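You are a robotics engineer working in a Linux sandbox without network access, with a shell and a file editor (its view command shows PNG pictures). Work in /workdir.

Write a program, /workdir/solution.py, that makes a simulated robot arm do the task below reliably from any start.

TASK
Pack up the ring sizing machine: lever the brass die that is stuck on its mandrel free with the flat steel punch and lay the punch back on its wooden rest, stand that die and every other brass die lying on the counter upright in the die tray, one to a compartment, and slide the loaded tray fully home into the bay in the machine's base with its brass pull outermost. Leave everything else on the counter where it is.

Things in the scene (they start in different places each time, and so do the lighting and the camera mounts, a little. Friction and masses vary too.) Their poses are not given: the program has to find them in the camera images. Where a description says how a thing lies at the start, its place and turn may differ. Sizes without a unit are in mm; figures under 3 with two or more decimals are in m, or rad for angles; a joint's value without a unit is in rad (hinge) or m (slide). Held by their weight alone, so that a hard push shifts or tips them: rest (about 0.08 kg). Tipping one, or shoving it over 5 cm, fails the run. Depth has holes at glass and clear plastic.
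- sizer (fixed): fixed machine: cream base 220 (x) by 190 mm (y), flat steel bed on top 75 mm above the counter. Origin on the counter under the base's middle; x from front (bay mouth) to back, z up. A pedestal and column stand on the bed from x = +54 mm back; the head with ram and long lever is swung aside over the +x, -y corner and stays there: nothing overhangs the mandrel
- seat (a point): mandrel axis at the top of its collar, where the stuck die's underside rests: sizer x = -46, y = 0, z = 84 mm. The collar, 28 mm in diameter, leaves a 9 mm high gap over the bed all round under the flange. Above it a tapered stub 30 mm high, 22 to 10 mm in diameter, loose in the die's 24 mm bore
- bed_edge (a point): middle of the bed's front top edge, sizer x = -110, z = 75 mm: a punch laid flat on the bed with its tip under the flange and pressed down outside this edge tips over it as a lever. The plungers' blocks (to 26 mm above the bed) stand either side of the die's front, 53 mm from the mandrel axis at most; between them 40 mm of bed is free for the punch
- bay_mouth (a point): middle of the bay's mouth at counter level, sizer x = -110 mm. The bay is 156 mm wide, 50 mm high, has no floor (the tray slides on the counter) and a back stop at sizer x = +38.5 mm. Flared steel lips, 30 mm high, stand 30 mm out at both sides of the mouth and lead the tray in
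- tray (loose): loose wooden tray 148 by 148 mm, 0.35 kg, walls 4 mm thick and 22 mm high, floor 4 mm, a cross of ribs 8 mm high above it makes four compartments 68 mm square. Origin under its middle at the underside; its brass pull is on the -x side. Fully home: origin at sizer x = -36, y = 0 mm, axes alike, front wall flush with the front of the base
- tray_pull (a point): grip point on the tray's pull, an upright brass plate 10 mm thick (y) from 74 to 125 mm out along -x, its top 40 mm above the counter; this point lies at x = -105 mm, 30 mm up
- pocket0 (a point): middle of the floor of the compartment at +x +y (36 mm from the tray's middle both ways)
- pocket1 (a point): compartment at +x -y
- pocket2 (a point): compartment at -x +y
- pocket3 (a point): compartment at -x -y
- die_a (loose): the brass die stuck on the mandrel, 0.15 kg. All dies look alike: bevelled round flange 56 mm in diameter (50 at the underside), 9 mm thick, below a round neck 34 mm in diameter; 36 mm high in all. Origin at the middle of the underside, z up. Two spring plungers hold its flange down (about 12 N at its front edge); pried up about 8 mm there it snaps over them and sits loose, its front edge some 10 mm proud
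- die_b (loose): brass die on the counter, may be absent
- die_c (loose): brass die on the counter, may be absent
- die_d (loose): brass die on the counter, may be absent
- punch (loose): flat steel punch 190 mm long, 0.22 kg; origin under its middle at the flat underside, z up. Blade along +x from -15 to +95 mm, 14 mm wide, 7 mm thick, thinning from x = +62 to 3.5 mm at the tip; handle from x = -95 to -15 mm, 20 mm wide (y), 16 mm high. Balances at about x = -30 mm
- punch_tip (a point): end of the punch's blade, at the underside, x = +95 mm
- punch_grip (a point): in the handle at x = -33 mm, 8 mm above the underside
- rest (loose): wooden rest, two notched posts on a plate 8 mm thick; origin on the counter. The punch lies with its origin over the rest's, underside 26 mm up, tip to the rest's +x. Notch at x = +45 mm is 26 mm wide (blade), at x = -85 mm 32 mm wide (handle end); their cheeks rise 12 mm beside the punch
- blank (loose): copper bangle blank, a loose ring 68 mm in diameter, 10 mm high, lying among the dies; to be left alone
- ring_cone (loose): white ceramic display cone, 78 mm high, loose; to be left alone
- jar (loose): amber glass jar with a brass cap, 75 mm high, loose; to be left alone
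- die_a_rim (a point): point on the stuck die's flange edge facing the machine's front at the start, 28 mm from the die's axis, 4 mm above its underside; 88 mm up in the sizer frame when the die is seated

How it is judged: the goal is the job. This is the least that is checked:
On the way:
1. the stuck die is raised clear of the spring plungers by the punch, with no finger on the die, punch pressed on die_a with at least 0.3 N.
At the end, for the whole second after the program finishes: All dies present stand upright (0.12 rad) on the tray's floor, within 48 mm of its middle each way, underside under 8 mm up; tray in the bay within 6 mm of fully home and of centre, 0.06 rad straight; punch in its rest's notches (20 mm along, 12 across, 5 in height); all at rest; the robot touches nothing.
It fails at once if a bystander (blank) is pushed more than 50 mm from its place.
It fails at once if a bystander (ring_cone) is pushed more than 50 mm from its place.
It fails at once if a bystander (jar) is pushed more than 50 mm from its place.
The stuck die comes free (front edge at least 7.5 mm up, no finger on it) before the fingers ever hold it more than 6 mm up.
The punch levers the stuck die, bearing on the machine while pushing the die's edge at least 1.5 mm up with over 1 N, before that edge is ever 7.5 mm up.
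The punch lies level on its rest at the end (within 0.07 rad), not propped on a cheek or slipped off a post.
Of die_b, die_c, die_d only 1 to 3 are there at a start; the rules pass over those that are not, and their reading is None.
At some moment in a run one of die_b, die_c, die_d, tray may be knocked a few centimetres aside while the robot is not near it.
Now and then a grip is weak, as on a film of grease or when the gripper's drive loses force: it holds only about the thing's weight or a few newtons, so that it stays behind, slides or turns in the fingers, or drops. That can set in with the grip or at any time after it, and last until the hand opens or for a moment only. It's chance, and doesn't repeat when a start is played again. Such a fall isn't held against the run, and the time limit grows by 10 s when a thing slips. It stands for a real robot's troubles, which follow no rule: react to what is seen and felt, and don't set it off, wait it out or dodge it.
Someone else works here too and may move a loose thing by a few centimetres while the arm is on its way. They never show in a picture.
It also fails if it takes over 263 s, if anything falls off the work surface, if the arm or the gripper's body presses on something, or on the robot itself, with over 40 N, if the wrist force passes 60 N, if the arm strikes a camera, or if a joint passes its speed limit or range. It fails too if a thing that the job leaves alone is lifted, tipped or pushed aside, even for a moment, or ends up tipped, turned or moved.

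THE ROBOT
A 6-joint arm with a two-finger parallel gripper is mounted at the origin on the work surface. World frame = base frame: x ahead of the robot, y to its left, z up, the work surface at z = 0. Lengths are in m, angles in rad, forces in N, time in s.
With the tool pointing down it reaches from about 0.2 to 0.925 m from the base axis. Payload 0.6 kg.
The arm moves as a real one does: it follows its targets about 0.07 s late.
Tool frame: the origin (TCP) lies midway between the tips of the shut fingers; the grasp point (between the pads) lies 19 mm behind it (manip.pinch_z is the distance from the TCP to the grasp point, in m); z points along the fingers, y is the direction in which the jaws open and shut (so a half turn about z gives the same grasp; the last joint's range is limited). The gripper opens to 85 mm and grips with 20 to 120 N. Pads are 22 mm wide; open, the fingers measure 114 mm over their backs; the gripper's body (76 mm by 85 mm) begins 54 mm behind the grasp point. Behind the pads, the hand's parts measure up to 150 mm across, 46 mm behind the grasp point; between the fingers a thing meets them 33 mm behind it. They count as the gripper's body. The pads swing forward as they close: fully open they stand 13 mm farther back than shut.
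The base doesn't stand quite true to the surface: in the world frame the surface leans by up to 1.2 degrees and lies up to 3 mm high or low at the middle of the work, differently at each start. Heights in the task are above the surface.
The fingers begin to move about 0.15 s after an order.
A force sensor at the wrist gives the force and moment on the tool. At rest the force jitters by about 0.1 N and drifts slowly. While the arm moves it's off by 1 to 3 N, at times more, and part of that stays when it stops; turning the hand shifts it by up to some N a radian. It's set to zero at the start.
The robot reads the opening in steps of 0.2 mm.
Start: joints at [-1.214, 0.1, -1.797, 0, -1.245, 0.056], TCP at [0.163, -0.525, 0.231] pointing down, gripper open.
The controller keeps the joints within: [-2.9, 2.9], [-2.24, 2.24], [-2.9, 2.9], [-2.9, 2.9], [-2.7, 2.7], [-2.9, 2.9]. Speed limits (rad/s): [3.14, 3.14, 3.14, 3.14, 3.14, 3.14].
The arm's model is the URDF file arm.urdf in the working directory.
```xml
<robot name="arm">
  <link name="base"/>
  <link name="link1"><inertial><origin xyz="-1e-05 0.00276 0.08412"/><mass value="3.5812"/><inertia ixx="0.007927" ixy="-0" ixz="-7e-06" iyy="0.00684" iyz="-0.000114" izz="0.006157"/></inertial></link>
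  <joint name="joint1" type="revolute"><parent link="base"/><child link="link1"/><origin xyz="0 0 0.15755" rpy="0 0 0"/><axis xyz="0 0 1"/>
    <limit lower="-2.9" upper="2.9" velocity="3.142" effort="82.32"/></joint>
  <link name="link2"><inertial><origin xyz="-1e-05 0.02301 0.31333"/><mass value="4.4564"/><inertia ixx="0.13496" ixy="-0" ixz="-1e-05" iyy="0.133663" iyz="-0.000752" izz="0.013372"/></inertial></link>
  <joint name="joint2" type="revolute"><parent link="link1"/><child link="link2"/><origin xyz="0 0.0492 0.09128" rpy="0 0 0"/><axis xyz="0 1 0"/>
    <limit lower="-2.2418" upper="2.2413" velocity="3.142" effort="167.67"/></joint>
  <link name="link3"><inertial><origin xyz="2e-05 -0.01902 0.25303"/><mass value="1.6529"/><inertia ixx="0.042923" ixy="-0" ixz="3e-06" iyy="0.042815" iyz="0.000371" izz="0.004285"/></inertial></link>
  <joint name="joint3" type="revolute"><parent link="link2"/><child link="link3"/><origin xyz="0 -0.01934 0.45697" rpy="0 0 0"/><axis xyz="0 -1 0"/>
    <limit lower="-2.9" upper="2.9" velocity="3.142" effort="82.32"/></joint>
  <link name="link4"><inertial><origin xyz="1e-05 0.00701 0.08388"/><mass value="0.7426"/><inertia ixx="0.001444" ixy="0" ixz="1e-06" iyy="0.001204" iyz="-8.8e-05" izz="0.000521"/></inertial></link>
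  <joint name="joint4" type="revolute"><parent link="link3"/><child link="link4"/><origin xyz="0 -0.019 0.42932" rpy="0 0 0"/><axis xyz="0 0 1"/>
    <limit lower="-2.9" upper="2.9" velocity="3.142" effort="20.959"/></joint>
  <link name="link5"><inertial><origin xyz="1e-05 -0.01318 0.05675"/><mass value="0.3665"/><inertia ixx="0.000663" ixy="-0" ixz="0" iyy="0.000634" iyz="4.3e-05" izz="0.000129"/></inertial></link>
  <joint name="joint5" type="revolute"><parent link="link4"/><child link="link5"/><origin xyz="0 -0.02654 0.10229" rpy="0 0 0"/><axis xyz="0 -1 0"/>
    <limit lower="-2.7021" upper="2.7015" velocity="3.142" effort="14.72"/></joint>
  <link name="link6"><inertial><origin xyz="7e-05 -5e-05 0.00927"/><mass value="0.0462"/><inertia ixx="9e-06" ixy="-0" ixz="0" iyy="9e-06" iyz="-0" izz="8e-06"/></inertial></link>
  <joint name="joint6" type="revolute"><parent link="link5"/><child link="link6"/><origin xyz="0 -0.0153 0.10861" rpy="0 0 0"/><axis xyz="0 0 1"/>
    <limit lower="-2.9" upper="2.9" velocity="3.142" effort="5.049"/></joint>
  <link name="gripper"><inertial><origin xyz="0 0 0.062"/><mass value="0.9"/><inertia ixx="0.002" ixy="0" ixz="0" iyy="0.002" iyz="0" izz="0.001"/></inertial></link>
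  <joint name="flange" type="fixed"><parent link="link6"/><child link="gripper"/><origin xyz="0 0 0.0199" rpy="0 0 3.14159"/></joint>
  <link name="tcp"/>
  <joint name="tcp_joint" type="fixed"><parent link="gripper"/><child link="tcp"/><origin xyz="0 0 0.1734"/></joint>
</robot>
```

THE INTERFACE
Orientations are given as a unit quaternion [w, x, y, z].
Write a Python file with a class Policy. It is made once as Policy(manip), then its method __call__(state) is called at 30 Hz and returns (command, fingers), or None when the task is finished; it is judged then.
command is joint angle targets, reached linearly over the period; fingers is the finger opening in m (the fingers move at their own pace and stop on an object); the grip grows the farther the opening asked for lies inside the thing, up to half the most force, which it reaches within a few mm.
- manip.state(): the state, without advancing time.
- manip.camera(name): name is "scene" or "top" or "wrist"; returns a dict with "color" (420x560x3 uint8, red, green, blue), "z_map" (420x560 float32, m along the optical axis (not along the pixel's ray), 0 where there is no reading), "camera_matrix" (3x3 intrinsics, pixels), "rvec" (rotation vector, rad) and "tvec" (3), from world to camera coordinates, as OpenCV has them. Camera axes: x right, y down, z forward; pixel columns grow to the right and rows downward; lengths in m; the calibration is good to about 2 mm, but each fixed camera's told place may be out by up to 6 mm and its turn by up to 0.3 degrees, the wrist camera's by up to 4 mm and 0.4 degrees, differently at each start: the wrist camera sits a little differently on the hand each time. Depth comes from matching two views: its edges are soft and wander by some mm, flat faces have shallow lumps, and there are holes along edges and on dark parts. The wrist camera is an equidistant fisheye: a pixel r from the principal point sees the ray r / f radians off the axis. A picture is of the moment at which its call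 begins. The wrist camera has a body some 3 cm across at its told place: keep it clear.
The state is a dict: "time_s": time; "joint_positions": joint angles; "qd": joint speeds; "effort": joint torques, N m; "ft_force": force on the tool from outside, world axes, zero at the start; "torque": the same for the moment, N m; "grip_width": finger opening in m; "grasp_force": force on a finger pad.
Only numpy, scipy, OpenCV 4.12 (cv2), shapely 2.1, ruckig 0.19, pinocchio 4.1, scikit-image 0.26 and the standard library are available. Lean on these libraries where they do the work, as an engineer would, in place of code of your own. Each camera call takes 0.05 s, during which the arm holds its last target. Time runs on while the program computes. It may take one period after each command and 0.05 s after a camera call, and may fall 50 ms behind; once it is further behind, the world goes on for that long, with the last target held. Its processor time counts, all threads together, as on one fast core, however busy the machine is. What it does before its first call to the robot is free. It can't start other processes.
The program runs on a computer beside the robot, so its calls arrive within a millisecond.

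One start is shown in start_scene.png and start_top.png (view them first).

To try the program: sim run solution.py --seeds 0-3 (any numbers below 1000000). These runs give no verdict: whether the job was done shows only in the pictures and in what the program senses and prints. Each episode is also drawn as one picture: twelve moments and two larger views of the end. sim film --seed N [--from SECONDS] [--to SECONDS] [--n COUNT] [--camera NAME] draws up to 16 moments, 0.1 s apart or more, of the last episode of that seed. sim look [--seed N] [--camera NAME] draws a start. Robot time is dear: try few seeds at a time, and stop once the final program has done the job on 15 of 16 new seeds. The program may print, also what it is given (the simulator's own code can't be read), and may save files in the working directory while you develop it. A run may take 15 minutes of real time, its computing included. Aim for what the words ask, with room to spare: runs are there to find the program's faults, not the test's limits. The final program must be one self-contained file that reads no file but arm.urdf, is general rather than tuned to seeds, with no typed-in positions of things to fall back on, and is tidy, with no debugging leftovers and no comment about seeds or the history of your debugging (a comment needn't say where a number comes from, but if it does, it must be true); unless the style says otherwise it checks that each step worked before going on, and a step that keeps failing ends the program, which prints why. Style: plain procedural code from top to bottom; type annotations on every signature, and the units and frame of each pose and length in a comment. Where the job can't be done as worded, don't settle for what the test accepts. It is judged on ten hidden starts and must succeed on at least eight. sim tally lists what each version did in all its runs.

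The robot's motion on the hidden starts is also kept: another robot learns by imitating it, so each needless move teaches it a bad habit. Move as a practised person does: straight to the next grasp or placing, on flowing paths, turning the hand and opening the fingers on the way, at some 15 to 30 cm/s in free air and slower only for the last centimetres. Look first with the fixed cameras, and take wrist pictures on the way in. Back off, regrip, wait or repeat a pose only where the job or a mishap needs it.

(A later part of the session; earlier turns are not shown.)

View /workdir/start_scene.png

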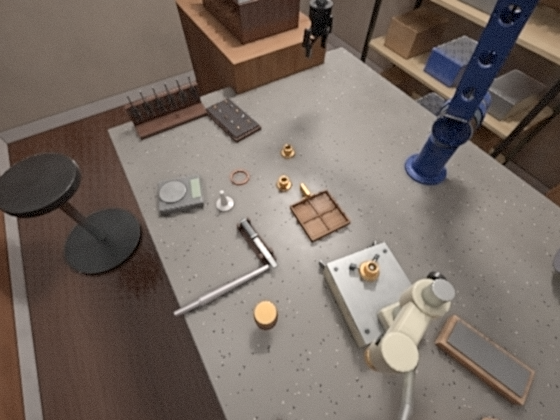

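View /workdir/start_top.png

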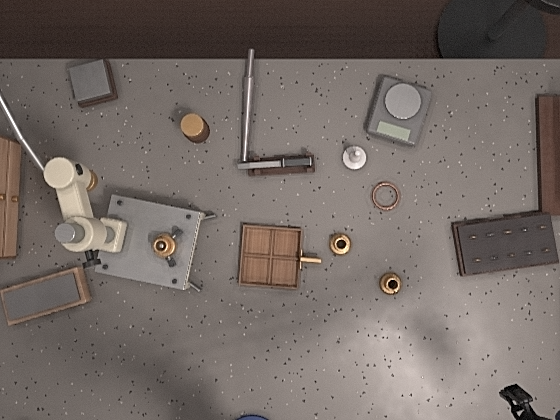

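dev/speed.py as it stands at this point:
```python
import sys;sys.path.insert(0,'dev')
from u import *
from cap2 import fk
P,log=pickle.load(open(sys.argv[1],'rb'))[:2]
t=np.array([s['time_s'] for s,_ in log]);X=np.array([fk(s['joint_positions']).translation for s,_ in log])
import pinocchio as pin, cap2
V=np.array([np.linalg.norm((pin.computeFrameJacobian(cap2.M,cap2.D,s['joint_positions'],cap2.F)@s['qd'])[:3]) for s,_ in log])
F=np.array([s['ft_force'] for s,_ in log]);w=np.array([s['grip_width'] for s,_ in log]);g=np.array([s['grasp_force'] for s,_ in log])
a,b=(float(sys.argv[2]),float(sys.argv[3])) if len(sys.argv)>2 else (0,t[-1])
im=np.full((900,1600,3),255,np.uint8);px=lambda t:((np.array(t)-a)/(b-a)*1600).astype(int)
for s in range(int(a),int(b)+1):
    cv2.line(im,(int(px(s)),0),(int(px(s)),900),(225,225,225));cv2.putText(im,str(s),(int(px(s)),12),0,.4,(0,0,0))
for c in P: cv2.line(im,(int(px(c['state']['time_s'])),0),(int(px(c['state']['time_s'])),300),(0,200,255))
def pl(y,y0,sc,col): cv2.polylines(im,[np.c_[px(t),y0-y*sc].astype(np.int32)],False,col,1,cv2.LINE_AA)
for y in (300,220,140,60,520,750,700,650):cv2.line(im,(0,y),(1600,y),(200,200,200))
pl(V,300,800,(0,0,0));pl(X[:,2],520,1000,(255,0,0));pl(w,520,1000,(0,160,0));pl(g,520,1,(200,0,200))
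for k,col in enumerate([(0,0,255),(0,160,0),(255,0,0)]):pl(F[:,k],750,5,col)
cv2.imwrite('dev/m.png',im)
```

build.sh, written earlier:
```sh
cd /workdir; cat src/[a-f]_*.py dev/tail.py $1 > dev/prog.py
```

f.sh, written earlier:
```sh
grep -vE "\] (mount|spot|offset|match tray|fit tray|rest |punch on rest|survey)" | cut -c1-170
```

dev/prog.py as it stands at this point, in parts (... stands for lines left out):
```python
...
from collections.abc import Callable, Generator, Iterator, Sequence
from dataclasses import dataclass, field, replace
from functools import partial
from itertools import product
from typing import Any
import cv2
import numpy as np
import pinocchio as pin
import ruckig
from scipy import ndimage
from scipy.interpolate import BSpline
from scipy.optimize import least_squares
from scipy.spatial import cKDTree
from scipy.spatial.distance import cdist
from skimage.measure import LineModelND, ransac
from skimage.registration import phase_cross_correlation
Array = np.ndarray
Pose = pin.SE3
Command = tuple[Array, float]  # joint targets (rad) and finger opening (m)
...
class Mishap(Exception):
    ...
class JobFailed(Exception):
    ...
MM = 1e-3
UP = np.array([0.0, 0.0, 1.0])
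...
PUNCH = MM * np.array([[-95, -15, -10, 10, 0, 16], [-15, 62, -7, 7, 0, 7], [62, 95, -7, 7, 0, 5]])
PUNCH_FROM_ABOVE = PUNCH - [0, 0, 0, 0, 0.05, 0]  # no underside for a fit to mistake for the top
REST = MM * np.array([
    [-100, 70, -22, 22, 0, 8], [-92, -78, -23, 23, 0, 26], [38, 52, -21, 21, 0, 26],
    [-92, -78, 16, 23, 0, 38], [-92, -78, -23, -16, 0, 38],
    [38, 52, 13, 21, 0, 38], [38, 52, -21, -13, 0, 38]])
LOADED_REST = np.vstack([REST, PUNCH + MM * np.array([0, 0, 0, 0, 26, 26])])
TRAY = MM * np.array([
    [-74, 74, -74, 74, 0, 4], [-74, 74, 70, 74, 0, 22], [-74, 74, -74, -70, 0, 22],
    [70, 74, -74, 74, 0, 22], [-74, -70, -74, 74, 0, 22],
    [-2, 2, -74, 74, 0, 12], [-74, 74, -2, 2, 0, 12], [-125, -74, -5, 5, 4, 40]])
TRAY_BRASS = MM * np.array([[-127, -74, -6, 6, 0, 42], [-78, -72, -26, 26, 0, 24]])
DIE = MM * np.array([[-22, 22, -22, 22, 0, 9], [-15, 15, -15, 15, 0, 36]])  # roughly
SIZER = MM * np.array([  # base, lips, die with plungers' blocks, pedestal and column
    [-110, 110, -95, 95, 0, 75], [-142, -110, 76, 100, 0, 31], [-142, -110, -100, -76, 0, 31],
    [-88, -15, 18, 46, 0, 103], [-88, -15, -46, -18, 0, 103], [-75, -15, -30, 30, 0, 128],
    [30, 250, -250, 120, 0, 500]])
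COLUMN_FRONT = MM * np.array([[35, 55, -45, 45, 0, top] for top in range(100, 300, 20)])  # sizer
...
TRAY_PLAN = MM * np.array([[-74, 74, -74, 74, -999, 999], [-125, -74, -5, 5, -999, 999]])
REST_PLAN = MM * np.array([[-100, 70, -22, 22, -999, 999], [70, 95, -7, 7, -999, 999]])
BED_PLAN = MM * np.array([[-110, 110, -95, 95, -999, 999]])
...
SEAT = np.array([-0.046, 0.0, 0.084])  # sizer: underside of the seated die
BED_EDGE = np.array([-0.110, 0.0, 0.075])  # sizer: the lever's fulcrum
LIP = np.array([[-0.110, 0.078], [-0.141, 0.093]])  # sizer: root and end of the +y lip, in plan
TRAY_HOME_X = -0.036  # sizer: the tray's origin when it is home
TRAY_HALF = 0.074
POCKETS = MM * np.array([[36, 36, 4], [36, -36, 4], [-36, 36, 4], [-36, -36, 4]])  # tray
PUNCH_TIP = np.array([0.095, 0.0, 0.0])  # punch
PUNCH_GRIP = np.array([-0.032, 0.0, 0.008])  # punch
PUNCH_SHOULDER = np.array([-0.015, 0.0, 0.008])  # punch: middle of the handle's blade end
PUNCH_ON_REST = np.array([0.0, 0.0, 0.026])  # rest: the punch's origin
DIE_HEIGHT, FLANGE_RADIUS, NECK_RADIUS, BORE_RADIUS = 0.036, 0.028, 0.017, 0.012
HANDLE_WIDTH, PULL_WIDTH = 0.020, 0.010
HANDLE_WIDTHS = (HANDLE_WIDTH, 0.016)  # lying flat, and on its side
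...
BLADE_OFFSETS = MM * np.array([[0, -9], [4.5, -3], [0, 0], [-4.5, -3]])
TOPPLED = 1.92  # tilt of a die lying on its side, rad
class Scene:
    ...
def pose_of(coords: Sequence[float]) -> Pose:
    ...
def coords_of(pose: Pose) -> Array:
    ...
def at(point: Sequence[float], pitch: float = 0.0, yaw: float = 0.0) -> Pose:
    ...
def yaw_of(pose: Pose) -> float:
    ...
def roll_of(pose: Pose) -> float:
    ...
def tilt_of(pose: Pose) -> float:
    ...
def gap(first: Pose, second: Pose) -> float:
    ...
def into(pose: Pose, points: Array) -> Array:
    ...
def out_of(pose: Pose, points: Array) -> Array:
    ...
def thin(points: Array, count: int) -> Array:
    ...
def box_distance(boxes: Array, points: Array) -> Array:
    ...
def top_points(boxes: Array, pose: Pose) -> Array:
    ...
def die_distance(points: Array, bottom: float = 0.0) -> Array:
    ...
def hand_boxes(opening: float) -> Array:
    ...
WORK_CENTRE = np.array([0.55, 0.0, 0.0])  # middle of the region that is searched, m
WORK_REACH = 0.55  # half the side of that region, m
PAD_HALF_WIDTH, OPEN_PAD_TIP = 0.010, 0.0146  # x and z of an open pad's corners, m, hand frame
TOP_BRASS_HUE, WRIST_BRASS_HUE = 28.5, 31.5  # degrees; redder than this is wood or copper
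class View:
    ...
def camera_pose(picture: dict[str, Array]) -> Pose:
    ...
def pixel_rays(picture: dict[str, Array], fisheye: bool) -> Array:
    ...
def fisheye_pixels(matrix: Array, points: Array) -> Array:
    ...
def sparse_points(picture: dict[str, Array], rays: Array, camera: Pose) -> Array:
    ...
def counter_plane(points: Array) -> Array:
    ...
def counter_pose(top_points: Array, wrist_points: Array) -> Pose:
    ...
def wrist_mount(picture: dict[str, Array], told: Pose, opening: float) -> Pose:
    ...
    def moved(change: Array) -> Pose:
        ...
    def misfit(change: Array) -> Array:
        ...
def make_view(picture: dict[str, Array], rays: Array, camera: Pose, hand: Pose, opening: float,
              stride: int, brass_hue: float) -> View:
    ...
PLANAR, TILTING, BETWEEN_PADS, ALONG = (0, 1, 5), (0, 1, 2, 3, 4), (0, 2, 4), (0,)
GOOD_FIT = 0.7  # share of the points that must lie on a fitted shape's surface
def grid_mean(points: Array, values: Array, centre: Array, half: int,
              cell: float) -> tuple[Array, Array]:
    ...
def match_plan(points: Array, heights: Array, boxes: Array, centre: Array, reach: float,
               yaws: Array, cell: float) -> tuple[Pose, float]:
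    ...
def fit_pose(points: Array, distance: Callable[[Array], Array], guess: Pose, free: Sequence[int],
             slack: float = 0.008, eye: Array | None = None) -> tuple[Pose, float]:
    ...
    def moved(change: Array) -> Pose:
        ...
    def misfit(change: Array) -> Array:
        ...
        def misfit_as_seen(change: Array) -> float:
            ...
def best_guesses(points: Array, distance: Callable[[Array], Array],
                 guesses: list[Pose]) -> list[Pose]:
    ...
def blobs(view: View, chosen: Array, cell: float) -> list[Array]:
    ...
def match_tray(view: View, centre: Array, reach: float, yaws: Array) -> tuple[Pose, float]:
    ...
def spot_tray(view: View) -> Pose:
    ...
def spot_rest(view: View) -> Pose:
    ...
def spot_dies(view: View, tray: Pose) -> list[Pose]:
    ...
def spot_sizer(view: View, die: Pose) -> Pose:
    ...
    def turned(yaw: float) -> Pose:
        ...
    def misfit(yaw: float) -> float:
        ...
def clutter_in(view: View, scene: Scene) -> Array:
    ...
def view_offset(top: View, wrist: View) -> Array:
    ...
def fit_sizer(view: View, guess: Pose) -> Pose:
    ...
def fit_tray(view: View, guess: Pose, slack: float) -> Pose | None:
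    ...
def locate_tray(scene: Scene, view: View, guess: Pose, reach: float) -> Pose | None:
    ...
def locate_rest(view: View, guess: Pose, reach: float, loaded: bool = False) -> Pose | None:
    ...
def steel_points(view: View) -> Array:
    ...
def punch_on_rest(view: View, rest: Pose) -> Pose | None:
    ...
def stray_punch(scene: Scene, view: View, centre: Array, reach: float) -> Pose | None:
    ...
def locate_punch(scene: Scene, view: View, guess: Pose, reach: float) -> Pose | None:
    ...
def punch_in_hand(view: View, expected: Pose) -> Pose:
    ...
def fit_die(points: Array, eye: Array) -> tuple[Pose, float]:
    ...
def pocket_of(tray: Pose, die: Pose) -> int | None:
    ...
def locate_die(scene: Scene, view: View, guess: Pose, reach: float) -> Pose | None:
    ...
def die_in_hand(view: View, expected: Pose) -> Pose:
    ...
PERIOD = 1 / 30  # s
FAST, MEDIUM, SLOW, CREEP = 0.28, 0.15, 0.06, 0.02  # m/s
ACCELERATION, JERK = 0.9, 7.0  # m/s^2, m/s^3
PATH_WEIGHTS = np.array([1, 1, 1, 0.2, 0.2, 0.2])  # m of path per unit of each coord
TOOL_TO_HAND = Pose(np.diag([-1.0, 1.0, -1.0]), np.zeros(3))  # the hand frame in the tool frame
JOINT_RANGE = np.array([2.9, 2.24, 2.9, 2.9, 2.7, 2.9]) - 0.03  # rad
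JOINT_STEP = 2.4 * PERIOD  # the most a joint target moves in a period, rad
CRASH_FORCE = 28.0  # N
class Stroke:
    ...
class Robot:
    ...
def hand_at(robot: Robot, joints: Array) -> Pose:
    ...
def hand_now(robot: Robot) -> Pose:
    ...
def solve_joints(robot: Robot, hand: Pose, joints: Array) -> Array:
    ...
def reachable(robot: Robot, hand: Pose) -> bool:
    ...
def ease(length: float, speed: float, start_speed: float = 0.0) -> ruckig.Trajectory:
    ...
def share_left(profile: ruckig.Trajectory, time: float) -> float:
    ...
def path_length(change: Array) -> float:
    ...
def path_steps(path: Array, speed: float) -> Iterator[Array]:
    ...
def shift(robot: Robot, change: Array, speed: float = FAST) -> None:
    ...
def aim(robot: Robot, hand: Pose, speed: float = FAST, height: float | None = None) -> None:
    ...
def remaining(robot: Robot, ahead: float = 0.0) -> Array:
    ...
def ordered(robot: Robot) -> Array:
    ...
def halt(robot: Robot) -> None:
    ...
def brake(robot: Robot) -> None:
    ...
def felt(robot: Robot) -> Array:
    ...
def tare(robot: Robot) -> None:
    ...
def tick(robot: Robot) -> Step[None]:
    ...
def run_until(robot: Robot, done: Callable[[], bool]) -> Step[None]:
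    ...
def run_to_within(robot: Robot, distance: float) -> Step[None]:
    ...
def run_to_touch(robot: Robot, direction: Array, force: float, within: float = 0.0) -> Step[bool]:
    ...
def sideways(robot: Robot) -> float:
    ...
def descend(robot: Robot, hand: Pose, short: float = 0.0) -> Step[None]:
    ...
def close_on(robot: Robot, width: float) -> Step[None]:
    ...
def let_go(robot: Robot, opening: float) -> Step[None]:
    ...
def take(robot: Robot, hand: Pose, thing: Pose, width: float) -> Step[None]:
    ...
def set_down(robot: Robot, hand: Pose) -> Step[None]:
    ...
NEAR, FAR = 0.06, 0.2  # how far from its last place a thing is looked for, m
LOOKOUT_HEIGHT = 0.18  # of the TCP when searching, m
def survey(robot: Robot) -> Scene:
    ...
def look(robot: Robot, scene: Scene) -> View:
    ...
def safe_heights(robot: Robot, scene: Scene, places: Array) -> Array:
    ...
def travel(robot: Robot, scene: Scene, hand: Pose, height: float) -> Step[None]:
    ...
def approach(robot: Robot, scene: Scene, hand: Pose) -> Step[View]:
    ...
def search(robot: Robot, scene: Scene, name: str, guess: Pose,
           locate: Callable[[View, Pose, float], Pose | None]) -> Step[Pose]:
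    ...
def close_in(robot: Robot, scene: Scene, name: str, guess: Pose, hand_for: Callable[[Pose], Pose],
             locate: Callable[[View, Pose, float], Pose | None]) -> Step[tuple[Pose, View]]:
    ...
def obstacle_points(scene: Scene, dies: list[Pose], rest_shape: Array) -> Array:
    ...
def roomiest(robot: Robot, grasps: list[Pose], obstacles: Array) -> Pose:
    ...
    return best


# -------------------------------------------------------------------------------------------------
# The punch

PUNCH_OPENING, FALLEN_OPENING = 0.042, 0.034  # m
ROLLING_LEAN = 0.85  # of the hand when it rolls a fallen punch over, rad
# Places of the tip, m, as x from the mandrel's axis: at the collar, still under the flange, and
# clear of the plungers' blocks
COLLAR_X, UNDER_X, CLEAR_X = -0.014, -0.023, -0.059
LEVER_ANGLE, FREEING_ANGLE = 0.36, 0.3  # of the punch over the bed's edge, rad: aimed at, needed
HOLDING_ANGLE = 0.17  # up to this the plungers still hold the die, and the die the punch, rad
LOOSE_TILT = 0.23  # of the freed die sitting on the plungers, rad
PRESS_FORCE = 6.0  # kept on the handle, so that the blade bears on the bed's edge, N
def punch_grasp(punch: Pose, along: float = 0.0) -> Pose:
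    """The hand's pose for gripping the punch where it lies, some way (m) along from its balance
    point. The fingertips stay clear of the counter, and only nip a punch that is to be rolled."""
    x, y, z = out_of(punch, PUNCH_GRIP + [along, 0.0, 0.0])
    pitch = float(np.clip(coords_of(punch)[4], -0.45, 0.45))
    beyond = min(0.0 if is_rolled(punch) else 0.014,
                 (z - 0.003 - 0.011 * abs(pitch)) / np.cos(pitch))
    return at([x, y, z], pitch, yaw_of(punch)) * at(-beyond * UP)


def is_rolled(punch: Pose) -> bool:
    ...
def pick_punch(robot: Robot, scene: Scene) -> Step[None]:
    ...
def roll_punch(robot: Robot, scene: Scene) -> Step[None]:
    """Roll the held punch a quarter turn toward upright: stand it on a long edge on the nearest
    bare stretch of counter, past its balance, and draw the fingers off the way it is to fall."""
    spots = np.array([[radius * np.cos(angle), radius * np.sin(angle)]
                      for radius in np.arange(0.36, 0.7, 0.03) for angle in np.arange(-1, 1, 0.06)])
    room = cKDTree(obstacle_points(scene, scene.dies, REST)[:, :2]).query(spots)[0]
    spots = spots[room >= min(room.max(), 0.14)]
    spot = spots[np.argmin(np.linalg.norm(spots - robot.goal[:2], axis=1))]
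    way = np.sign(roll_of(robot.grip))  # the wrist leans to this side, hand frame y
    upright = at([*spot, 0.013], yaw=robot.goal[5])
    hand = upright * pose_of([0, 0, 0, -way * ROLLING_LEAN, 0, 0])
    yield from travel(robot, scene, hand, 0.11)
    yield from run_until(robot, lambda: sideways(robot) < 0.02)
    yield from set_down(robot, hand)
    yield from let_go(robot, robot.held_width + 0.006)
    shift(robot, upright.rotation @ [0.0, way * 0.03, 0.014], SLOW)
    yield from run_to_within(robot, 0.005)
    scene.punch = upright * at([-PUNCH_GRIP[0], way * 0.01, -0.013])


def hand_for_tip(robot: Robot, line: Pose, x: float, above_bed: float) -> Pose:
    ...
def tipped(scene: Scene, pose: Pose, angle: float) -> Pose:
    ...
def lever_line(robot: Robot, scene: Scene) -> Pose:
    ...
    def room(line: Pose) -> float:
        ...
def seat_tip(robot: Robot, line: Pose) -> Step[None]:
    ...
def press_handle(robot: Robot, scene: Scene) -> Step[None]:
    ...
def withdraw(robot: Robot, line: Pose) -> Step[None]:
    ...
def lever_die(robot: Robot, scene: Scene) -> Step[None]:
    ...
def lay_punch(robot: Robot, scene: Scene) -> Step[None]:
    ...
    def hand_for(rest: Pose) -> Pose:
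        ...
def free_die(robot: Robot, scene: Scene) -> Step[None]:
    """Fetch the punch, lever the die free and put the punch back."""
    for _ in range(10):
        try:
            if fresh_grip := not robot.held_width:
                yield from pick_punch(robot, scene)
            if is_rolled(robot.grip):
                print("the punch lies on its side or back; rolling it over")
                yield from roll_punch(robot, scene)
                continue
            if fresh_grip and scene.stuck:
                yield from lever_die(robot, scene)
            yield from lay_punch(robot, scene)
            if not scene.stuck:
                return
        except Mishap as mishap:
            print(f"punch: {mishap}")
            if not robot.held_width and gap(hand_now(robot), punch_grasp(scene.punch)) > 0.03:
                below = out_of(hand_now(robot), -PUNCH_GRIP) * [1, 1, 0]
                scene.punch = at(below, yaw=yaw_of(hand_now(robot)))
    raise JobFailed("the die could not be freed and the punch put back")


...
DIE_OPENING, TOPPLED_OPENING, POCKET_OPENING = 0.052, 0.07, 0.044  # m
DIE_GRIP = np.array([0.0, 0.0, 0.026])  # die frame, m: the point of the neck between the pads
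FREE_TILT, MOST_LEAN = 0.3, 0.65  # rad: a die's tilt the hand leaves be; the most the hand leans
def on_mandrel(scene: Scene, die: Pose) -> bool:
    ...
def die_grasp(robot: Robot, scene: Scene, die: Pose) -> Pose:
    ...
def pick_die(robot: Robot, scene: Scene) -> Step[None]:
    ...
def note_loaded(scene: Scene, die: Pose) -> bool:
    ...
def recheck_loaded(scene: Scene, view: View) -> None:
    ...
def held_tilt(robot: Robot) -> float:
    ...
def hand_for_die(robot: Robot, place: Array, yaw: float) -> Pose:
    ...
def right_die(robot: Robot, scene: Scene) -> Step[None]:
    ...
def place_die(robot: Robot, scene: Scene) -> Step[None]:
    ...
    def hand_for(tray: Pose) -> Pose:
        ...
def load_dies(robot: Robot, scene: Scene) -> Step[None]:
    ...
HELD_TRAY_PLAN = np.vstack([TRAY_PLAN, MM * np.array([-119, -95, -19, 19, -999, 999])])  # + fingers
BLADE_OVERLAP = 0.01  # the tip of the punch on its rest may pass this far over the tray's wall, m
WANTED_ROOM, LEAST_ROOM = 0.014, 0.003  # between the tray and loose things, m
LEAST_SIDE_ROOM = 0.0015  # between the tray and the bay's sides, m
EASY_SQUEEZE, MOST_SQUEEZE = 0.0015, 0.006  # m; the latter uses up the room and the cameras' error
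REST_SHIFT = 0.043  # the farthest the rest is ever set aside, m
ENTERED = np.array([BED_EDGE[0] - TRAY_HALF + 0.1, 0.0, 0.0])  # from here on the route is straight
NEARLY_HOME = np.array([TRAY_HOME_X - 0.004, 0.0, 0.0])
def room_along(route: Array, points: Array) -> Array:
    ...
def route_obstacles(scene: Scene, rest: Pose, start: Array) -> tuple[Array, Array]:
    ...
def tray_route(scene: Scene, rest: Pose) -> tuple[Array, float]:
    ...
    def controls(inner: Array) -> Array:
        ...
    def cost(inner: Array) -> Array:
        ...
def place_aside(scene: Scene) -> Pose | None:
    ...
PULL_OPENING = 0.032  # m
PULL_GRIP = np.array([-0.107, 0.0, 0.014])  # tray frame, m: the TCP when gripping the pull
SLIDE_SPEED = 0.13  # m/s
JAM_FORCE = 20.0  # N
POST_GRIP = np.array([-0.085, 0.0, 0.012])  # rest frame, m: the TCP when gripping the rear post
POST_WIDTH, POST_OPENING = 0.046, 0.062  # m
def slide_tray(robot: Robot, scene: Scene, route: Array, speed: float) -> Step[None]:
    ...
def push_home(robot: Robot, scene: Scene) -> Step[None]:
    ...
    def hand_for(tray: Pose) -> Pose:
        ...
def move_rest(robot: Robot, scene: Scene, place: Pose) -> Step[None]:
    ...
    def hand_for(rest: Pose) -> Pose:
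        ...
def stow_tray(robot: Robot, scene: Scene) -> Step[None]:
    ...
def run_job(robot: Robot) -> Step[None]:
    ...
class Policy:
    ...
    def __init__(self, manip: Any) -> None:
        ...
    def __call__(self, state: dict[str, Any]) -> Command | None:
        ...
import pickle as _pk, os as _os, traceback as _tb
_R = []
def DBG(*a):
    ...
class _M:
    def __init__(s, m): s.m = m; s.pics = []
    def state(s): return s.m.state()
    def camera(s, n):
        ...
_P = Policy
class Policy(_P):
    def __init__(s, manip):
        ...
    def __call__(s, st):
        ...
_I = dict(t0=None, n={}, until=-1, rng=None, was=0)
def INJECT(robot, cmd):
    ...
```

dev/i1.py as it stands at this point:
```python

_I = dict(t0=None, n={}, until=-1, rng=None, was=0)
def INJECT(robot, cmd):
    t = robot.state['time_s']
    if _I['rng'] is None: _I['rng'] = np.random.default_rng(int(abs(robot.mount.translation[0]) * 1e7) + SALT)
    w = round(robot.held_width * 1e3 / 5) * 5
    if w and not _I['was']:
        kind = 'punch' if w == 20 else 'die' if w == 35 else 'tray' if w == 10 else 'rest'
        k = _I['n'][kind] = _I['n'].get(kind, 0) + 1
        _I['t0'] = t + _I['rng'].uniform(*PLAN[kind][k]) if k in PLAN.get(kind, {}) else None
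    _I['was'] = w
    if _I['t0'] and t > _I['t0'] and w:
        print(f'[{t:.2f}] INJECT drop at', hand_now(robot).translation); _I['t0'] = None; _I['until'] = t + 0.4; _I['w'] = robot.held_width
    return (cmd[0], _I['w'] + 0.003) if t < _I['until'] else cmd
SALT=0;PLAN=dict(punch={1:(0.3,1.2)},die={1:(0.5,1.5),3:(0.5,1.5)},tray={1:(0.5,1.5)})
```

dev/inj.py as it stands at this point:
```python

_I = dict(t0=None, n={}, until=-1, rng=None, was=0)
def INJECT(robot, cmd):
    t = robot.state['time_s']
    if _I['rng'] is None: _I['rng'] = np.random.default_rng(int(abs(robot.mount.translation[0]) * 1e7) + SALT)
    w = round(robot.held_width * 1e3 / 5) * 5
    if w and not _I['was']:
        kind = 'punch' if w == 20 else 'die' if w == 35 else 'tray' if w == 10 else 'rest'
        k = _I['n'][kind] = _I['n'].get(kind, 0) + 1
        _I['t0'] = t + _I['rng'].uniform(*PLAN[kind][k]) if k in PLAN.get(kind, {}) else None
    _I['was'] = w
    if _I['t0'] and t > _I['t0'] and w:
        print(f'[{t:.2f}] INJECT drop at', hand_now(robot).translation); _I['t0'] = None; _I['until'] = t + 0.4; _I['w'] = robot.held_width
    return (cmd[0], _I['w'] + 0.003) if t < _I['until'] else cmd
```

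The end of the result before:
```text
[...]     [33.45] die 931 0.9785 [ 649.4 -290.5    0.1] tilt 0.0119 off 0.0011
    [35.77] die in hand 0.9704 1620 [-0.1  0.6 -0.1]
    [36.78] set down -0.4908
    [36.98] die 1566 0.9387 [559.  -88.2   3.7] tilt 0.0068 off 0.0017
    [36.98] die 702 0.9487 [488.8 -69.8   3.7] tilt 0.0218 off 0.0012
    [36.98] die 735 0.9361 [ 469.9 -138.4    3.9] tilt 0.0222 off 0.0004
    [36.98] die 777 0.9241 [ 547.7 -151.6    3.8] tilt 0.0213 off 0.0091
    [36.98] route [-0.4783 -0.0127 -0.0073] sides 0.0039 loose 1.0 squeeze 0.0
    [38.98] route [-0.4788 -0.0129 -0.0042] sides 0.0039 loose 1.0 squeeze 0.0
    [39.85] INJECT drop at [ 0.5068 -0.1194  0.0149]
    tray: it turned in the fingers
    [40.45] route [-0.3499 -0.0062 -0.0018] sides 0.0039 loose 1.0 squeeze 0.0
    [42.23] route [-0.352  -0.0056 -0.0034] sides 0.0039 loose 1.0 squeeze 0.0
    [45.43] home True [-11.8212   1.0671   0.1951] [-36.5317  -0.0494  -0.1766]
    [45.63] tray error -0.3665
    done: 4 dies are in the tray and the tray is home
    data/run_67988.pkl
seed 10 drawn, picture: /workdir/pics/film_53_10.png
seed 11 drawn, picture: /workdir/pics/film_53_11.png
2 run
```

```bash
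cd /workdir && python - <<'E'
exec(open('dev/ed.py').read())
sub('e','''    upright = at([*spot, 0.013], yaw=robot.goal[5])
    hand = upright * pose_of([0, 0, 0, -way * ROLLING_LEAN, 0, 0])
''','''    lean = pose_of([0, 0, 0, -way * ROLLING_LEAN, 0, 0])
    hands = [at([*spot, 0.013], yaw=robot.goal[5] + turn) * lean for turn in np.arange(-7, 8) * 0.3]
    # Leaning toward the robot's base would straighten the wrist
    hand = roomiest(robot, [hand for hand in hands if hand.rotation[:2, 2] @ spot > -0.05], obstacles)
    upright = hand * lean.inverse()
''')
sub('e','''    room = cKDTree(obstacle_points(scene, scene.dies, REST)[:, :2]).query(spots)[0]
''','''    obstacles = obstacle_points(scene, scene.dies, REST)
    room = cKDTree(obstacles[:, :2]).query(spots)[0]
''')
E
sed -i "s/'die' if w == 35/'die' if w in (30, 35)/; s/'punch' if w == 20/'punch' if w in (15, 20)/" dev/inj.py
(cat dev/inj.py; echo "SALT=0;PLAN=dict(punch={1:(0.3,1.2)},die={1:(0.5,1.5),3:(0.5,1.5)},tray={1:(0.5,1.5)})") > dev/i1.py; sh dev/build.sh dev/i1.py; sim run dev/prog.py --seeds 10,12 | tee dev/last.txt | sh dev/f.sh
```

```text
seed 10: ran (51.23 s, 0.3 s of it while the program computed)
  peaks (forces smoothed over 0.04 s; joint_speed as a share of its limit): {'wrist_N': 8.54, 'joint_speed': 0.73}; upsets: ['die_c knocked at 15.7 s']
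  printed:
    [4.93] INJECT drop at [0.6425 0.0194 0.0859]
    [5.53] punch in hand 0.0 0 [  -4.7   26.5 -840. ]
    punch: the punch is not to be seen between the fingers
    punch: it slipped out of the fingers
    [5.62] stray punch 915 1.0 [596.83 104.08  15.52   3.14  -0.     1.83] 0.159 [1.193  0.1822]
    [6.43] stray punch 1152 0.9939 [595.88 106.2   15.9   -3.14   0.     1.86] 0.2046 [-0.7101 -0.0579]
    the punch lies on its side or back; rolling it over
    [10.38] set down 0.5964
    [12.18] stray punch 1199 0.995 [263.   254.94  16.22  -3.14  -0.     1.85] 0.2061 [-0.9118 -0.5503]
    [12.50] stray punch 1422 0.993 [269.88 232.03  16.07  -3.14  -0.     1.85] 0.1744 [-0.2892 -0.3155]
    the punch lies on its side or back; rolling it over
    [15.85] set down 0.7293
    [17.65] stray punch 1029 0.9971 [260.02 278.85  15.87   3.14   0.     1.87] 0.1833 [ 0.2715 -0.086 ]
    [18.03] stray punch 1342 0.994 [269.96 243.75  15.94  -3.14  -0.     1.88] 0.1643 [-0.917  -0.0091]
    the punch lies on its side or back; rolling it over
    [21.48] set down 0.5783
    [23.28] stray punch 898 0.9989 [253.12 290.79  15.84   3.14   0.     1.9 ] 0.1674 [1.1695 0.0044]
    [23.73] stray punch 1313 0.9939 [265.79 252.27  15.98   3.14  -0.     1.9 ] 0.1558 [ 0.2638 -0.1697]
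    the punch lies on its side or back; rolling it over
    [27.98] set down 0.4925
    [29.78] stray punch 872 0.9966 [215.32 195.84  15.78  -3.14   0.     3.58] 0.1649 [ 0.1042 -0.0239]
    [30.27] stray punch 1115 1.0 [215.93 195.07  16.02  -3.14  -0.     3.59] 0.1871 [-0.8183 -0.2243]
    the punch lies on its side or back; rolling it over
    [33.52] set down 0.848
    [35.32] stray punch 1197 0.9958 [254.74 202.9   16.19  -3.14  -0.     3.58] 0.2027 [ 0.3152 -0.4435]
    [35.67] stray punch 1467 1.0 [255.85 202.86  15.97   3.14   0.     3.57] 0.1748 [ 0.1881 -0.11  ]
    the punch lies on its side or back; rolling it over
    [38.78] set down 0.4276
    [40.58] stray punch 1176 0.994 [250.14 212.58  16.05  -3.14  -0.     3.87] 0.1989 [-0.1031 -0.24  ]
    [40.90] stray punch 1416 0.9986 [250.74 212.61  16.09  -3.14  -0.     3.88] 0.1735 [-0.4868 -0.2432]
    the punch lies on its side or back; rolling it over
    [44.00] set down 0.8464
    [45.80] stray punch 1205 0.9934 [262.14 197.06  16.09   3.14  -0.     3.87] 0.2017 [-0.0127 -0.2841]
    [46.12] stray punch 1433 0.9972 [262.95 197.51  16.16  -3.14  -0.     3.88] 0.1695 [ 0.0412 -0.3252]
    the punch lies on its side or back; rolling it over
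    [49.17] set down 0.8691
    stopped: the die could not be freed and the punch put back
    data/run_111501.pkl
seed 12: ran (41.51 s, 0.39 s of it while the program computed)
  peaks (forces smoothed over 0.04 s; joint_speed as a share of its limit): {'wrist_N': 14.24, 'joint_speed': 0.31}; upsets: ['die_b knocked at 15.7 s']
  printed:
    [4.63] INJECT drop at [ 0.6237 -0.0935  0.0864]
    punch: it slipped out of the fingers
    [5.60] stray punch 1139 0.9947 [611.77  12.82  -0.17   0.     0.     1.5 ] 0.1959 [-0.7905 -9.0666]
    [6.32] stray punch 1209 0.9983 [613.95  12.15  -0.12  -0.    -0.     1.5 ] 0.2161 [ 0.4158 -9.1119]
    [8.20] punch in hand 0.9984 1904 [-1.6  1.   2. ]
    [9.55] collar True [-9.8755 -0.0282  1.9804]
    [9.88] bed True [-10.0796  -0.415   -1.3431]
    [11.75] punch in hand 1.0 1932 [ 0.   0.7 -6.2]
    [11.75] levered 0.3655 -13.7762 [-0.8179 -0.0516  2.9786]
    [13.93] punch in hand 0.9968 1898 [ 0.3 -1.2  8.7]
    [15.05] set down 0.1279
    [17.67] die 1089 0.9238 [613.6 285.2  86.9] tilt 0.2376 off 0.0042
    [17.67] sizer 309 0.8447 [3.5 1.1] -0.0128
    [17.67] loose [0.2353 0.0064 0.9719] [-45.5921  -0.1707  86.9059]
    [19.58] INJECT drop at [0.5716 0.2036 0.1612]
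    die: it slipped out of the fingers
    [20.85] die 1165 0.9631 [511.6  74.    0.5] tilt 0.0198 off 0.0335
    [23.47] die in hand 0.9676 1359 [ 0.2 -0.   7.7]
    [24.42] set down 0.5544
    [24.62] die 1344 0.9866 [ 402.3 -153.3    4.2] tilt 0.0069 off 0.0006
    searching for a die
    [26.75] die 532 0.9605 [ 632.6 -306.2    0.1] tilt 0.007 off 0.0723
    [27.47] die 913 0.9671 [ 632.2 -305.     0.1] tilt 0.0058 off 0.0012
    [29.68] die in hand 0.979 1525 [-0.   1.1  3.3]
    [29.90] INJECT drop at [ 0.469  -0.1852  0.0887]
    [30.47] set down 2.9723
    [30.70] die 1383 0.9841 [ 467.6 -180.7    4.2] tilt 0.0102 off 0.0033
    [30.70] die 679 0.9705 [ 402.2 -152.5    4.1] tilt 0.0122 off 0.0011
    [30.70] route [-0.4913  0.0742 -0.2375] sides 0.0034 loose 0.0263 squeeze 0.0
    [32.47] route [-0.4917  0.0732 -0.2395] sides 0.0034 loose 0.0259 squeeze 0.0
    [33.03] INJECT drop at [ 0.4327 -0.1884  0.0148]
    tray: it turned in the fingers
    [33.63] route [-0.4132  0.0502 -0.1651] sides 0.0037 loose 0.0434 squeeze 0.0
    [35.42] route [-0.4147  0.0504 -0.1564] sides 0.0037 loose 0.0432 squeeze 0.0
    [39.15] home True [-10.0734  -1.5012  -1.5373] [-35.5944  -0.5807  -1.2706]
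    [39.35] tray error -0.0998
    done: 2 dies are in the tray and the tray is home
    data/run_93324.pkl
seed 10 drawn, picture: /workdir/pics/film_55_10.png
seed 12 drawn, picture: /workdir/pics/film_55_12.png
2 run
```

```bash
cd /workdir && sim film --seed 10 --from 10.2 --to 12.4 --n 12 --camera wrist; python dev/speed.py data/run_111501.pkl 6 16
```

```text
picture: /workdir/pics/part_2_10.png
```

View /workdir/pics/part_2_10.png

View /workdir/dev/m.png

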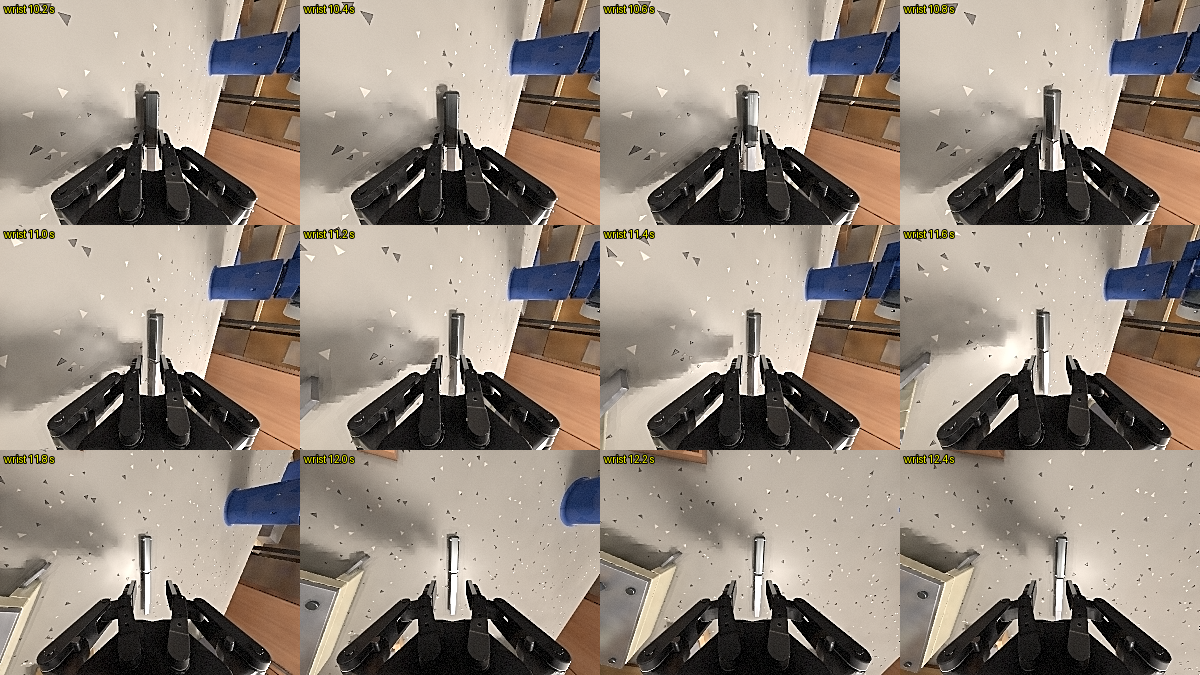

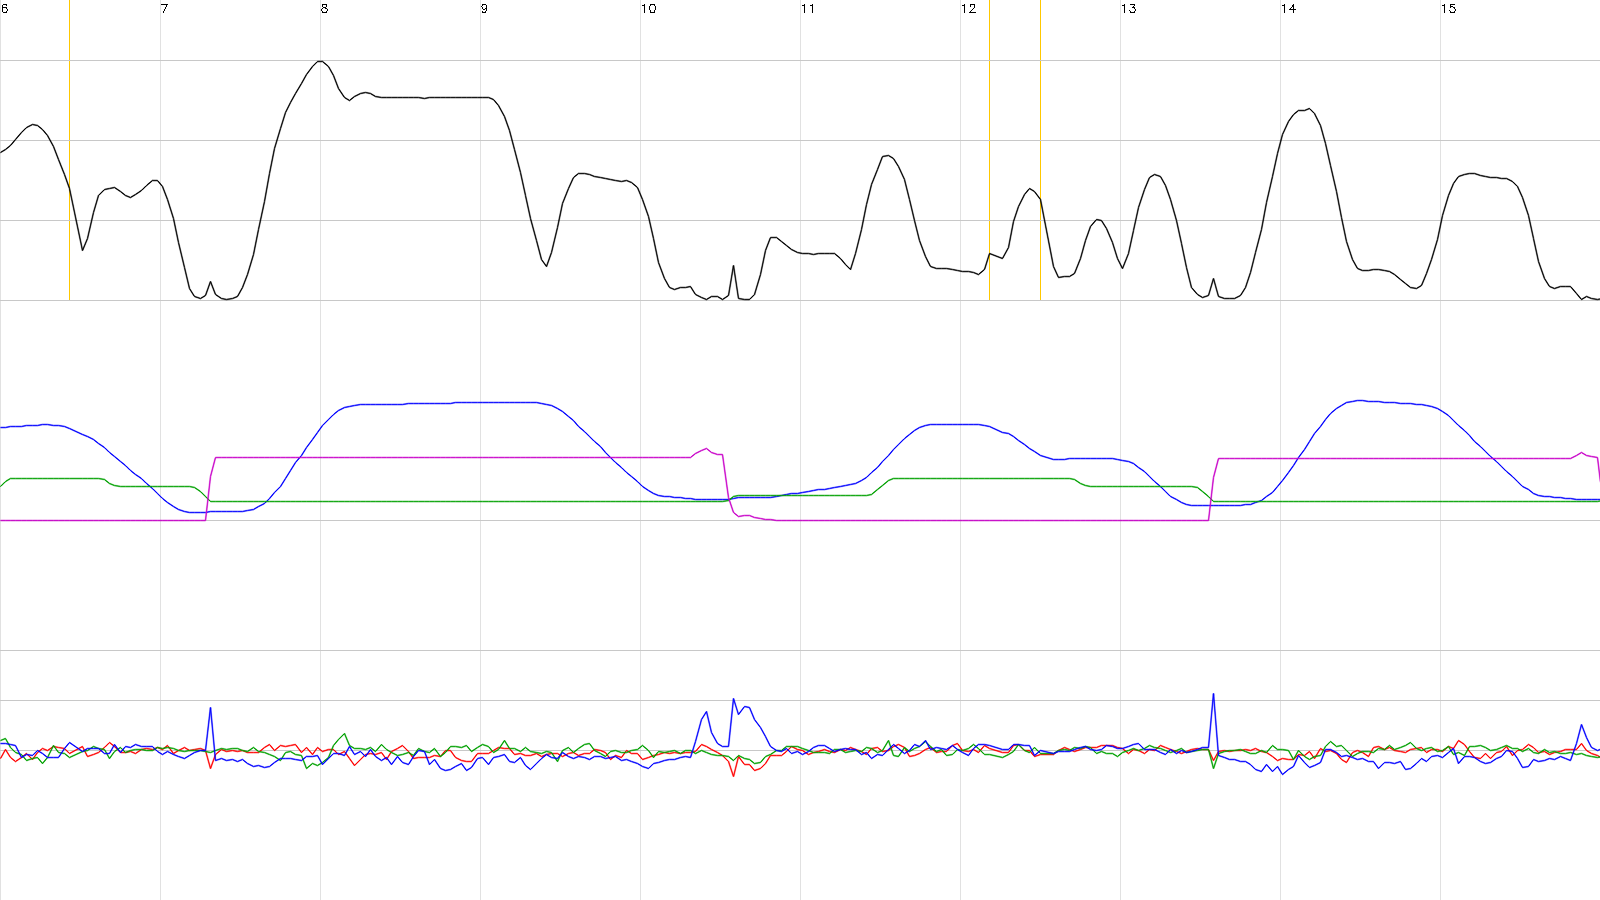

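```bash
cd /workdir && python - <<'E'
exec(open('dev/ed.py').read())
sub('e','ROLLING_LEAN = 0.85','ROLLING_LEAN = 1.0')
sub('e','min(0.0 if is_rolled(punch) else 0.014','min(-0.002 if is_rolled(punch) else 0.014')
sub('e','''    yield from let_go(robot, robot.held_width + 0.006)
    shift(robot, upright.rotation @ [0.0, way * 0.03, 0.014], SLOW)
    yield from run_to_within(robot, 0.005)
''','''    robot.opening, robot.held_width = robot.held_width + 0.003, 0.0
    shift(robot, upright.rotation @ [0.0, way * 0.012, 0.003], CREEP)
    yield from run_to_within(robot, 0.002)
    shift(robot, 0.025 * hand.rotation[:, 2], MEDIUM)
    yield from run_to_within(robot, 0.01)
''')
sub('e','at([*spot, 0.013], yaw','at([*spot, 0.014], yaw')
sub('e','way * 0.01, -0.013]','way * 0.01, -0.014]')
E
(cat dev/inj.py; echo "SALT=0;PLAN=dict(punch={1:(0.3,1.2)},die={1:(0.5,1.5),3:(0.5,1.5)},tray={1:(0.5,1.5)})") > dev/i1.py; sh dev/build.sh dev/i1.py; sed -i 's/for _ in range(10):/for _ in range(7):/' dev/prog.py; sim run dev/prog.py --seeds 10 | tee dev/last.txt | sh dev/f.sh
```

```text
seed 10: ran (77.91 s, 0.76 s of it while the program computed)
  peaks (forces smoothed over 0.04 s; joint_speed as a share of its limit): {'wrist_N': 21.55, 'joint_speed': 0.73}; upsets: ['die_c knocked at 15.7 s']
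  printed:
    [5.18] INJECT drop at [0.6426 0.0192 0.0859]
    [5.78] punch in hand 0.0 2 [-31.6 -31.2 840. ]
    punch: the punch is not to be seen between the fingers
    punch: it slipped out of the fingers
    [5.87] stray punch 950 0.9989 [594.14 102.93  15.71   3.14  -0.     1.91] 0.1584 [ 0.0979 -0.0915]
    [6.75] stray punch 1109 0.9946 [594.05 105.65  15.92  -3.14  -0.     1.93] 0.2016 [-0.2908 -0.1323]
    the punch lies on its side or back; rolling it over
    [10.70] set down 1.7797
    [12.67] stray punch 1171 1.0 [277.69 272.09  16.06  -3.14  -0.     2.17] 0.19 [ 0.3857 -0.3085]
    [13.05] stray punch 1239 0.9984 [277.62 271.81  15.97   3.14  -0.     2.18] 0.1886 [ 0.0069 -0.0757]
    the punch lies on its side or back; rolling it over
    [17.07] set down 1.4457
    [19.03] stray punch 1016 0.81 [266.3  182.84   5.98  -1.57  -0.     3.7 ] 0.194 [-3.432  -0.2506]
    the punch lies on its side or back; rolling it over
    [22.45] set down 1.8707
    [24.42] stray punch 744 0.9973 [245.17 215.13   9.89   1.57  -0.     3.6 ] 0.1979 [ 5.0579 -3.4543]
    the punch lies on its side or back; rolling it over
    [27.97] set down -0.1596
    [29.97] stray punch 1123 0.9991 [245.21 218.44  -0.09   0.     0.     3.83] 0.2062 [ 0.2353 -9.1811]
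    [33.52] punch in hand 1.0 1699 [-0.   0.2 -5.7]
    [34.73] collar True [-12.907    0.0436   1.8175]
    [35.00] bed True [-13.0612  -0.3045  -0.417 ]
    [36.90] punch in hand 0.9976 1681 [ -1.    0.3 -12.2]
    [36.90] levered 0.3712 -17.8708 [-0.5512 -1.7086  4.5418]
    [38.98] punch in hand 1.0 1731 [-0.1 -0.5 12.5]
    [39.93] set down 0.849
    [42.15] die 1044 0.9243 [543.2 314.1  87.6] tilt 0.2315 off 0.0006
    [42.15] sizer 275 0.8836 [-0.8 -0. ] -0.003
    [42.15] loose [0.2294 0.0014 0.9733] [-44.6881   0.096   87.5832]
    [44.47] INJECT drop at [0.5382 0.1207 0.1612]
    [44.93] die in hand 0.0 0 [0. 0. 0.]
    die: it slipped out of the fingers
    [45.12] room -0.002
    [45.82] die 634 0.9921 [543.   -6.7  30. ] tilt 1.8542 off 0.0087
    [45.82] room -0.0045
    [45.82] room -0.002
    [45.82] room -0.0045
    [47.00] die 955 0.9717 [541.3  -5.   30.1] tilt 1.8501 off 0.0024
    [47.00] room -0.0037
    [47.00] room -0.0045
    [47.00] room -0.007
    die: the fingers met something on the way down
    [50.18] room -0.0037
    [50.68] die 737 0.981 [542.   -7.4  30. ] tilt 1.8547 off 0.0025
    [50.68] room -0.0054
    [50.68] room -0.0037
    [50.68] room -0.0067
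    die: the fingers met something on the way down
    [53.85] room 0.005
    [55.45] die 640 0.9906 [542.7  -8.8  30.6] tilt 1.8768 off 0.0187
    [55.45] room -0.0053
    [55.45] room 0.005
    [55.45] room -0.0053
    [57.06] die 943 0.9756 [542.   -7.   29.9] tilt 1.8458 off 0.0019
    [57.06] room -0.0052
    [57.06] room -0.0053
    [57.06] room -0.007
    die: the fingers met something on the way down
    [57.64] room 0.0045
    [59.24] die 633 0.9858 [543.1  -9.3  30.5] tilt 1.8818 off 0.0176
    [59.24] room -0.0052
    [59.24] room 0.0045
    [59.24] room -0.0052
    [60.79] die 960 0.976 [541.8  -7.6  30.3] tilt 1.8572 off 0.0021
    [60.79] room -0.0053
    [60.79] room -0.0052
    [60.79] room -0.0068
    die: the fingers met something on the way down
    [61.38] room -0.0053
    [61.88] die 1080 0.9676 [542.2  -8.2  29.9] tilt 1.8412 off 0.0007
    [61.88] room -0.0051
    [61.88] room -0.0053
    [61.88] room -0.0065
    die: the fingers met something on the way down
    [65.06] room -0.0051
    [65.56] die 753 0.9748 [542.8 -10.9  30.1] tilt 1.8576 off 0.0027
    [65.56] room -0.0044
    [65.56] room -0.0051
    [65.56] room -0.0062
    die: the fingers met something on the way down
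    [66.34] room -0.0044
    [66.81] die 778 0.9781 [543.2 -12.2  30.1] tilt 1.8565 off 0.0014
    [66.81] room -0.0044
    [66.81] room -0.0044
    [66.81] room -0.0056
    die: the fingers met something on the way down
    [67.59] room -0.0044
    [68.06] die 783 0.9757 [543.7 -13.3  30.1] tilt 1.8585 off 0.0012
    [68.06] room -0.0053
    [68.06] room -0.0044
    [68.06] room -0.0055
    die: the fingers met something on the way down
    [68.84] room -0.0051
    [69.31] die 801 0.8801 [550.3 -14.5  34.1] tilt 1.8715 off 0.0066
    [69.31] room -0.0056
    [69.31] room -0.0051
    [69.31] room -0.0051
    [72.44] set down 6.5583
    [72.64] room 0.0036
    [73.38] die 756 0.9762 [547.5 -13.8   4.4] tilt 0.0068 off 0.0028
    [73.38] room 0.0004
    [73.38] room 0.0036
    [73.38] room 0.0004
    [75.53] INJECT drop at [ 0.5448 -0.0124  0.1082]
    die: it slipped out of the fingers
    [76.19] room 0.0004
    [76.46] die 617 0.9579 [540.9 -16.4   4.1] tilt 0.0228 off 0.0071
    [76.46] room 0.0001
    [76.46] room 0.0004
    stopped: the dies could not all be stood in the tray
    data/run_111501.pkl
seed 10 drawn, picture: /workdir/pics/film_56_10.png
1 run
```

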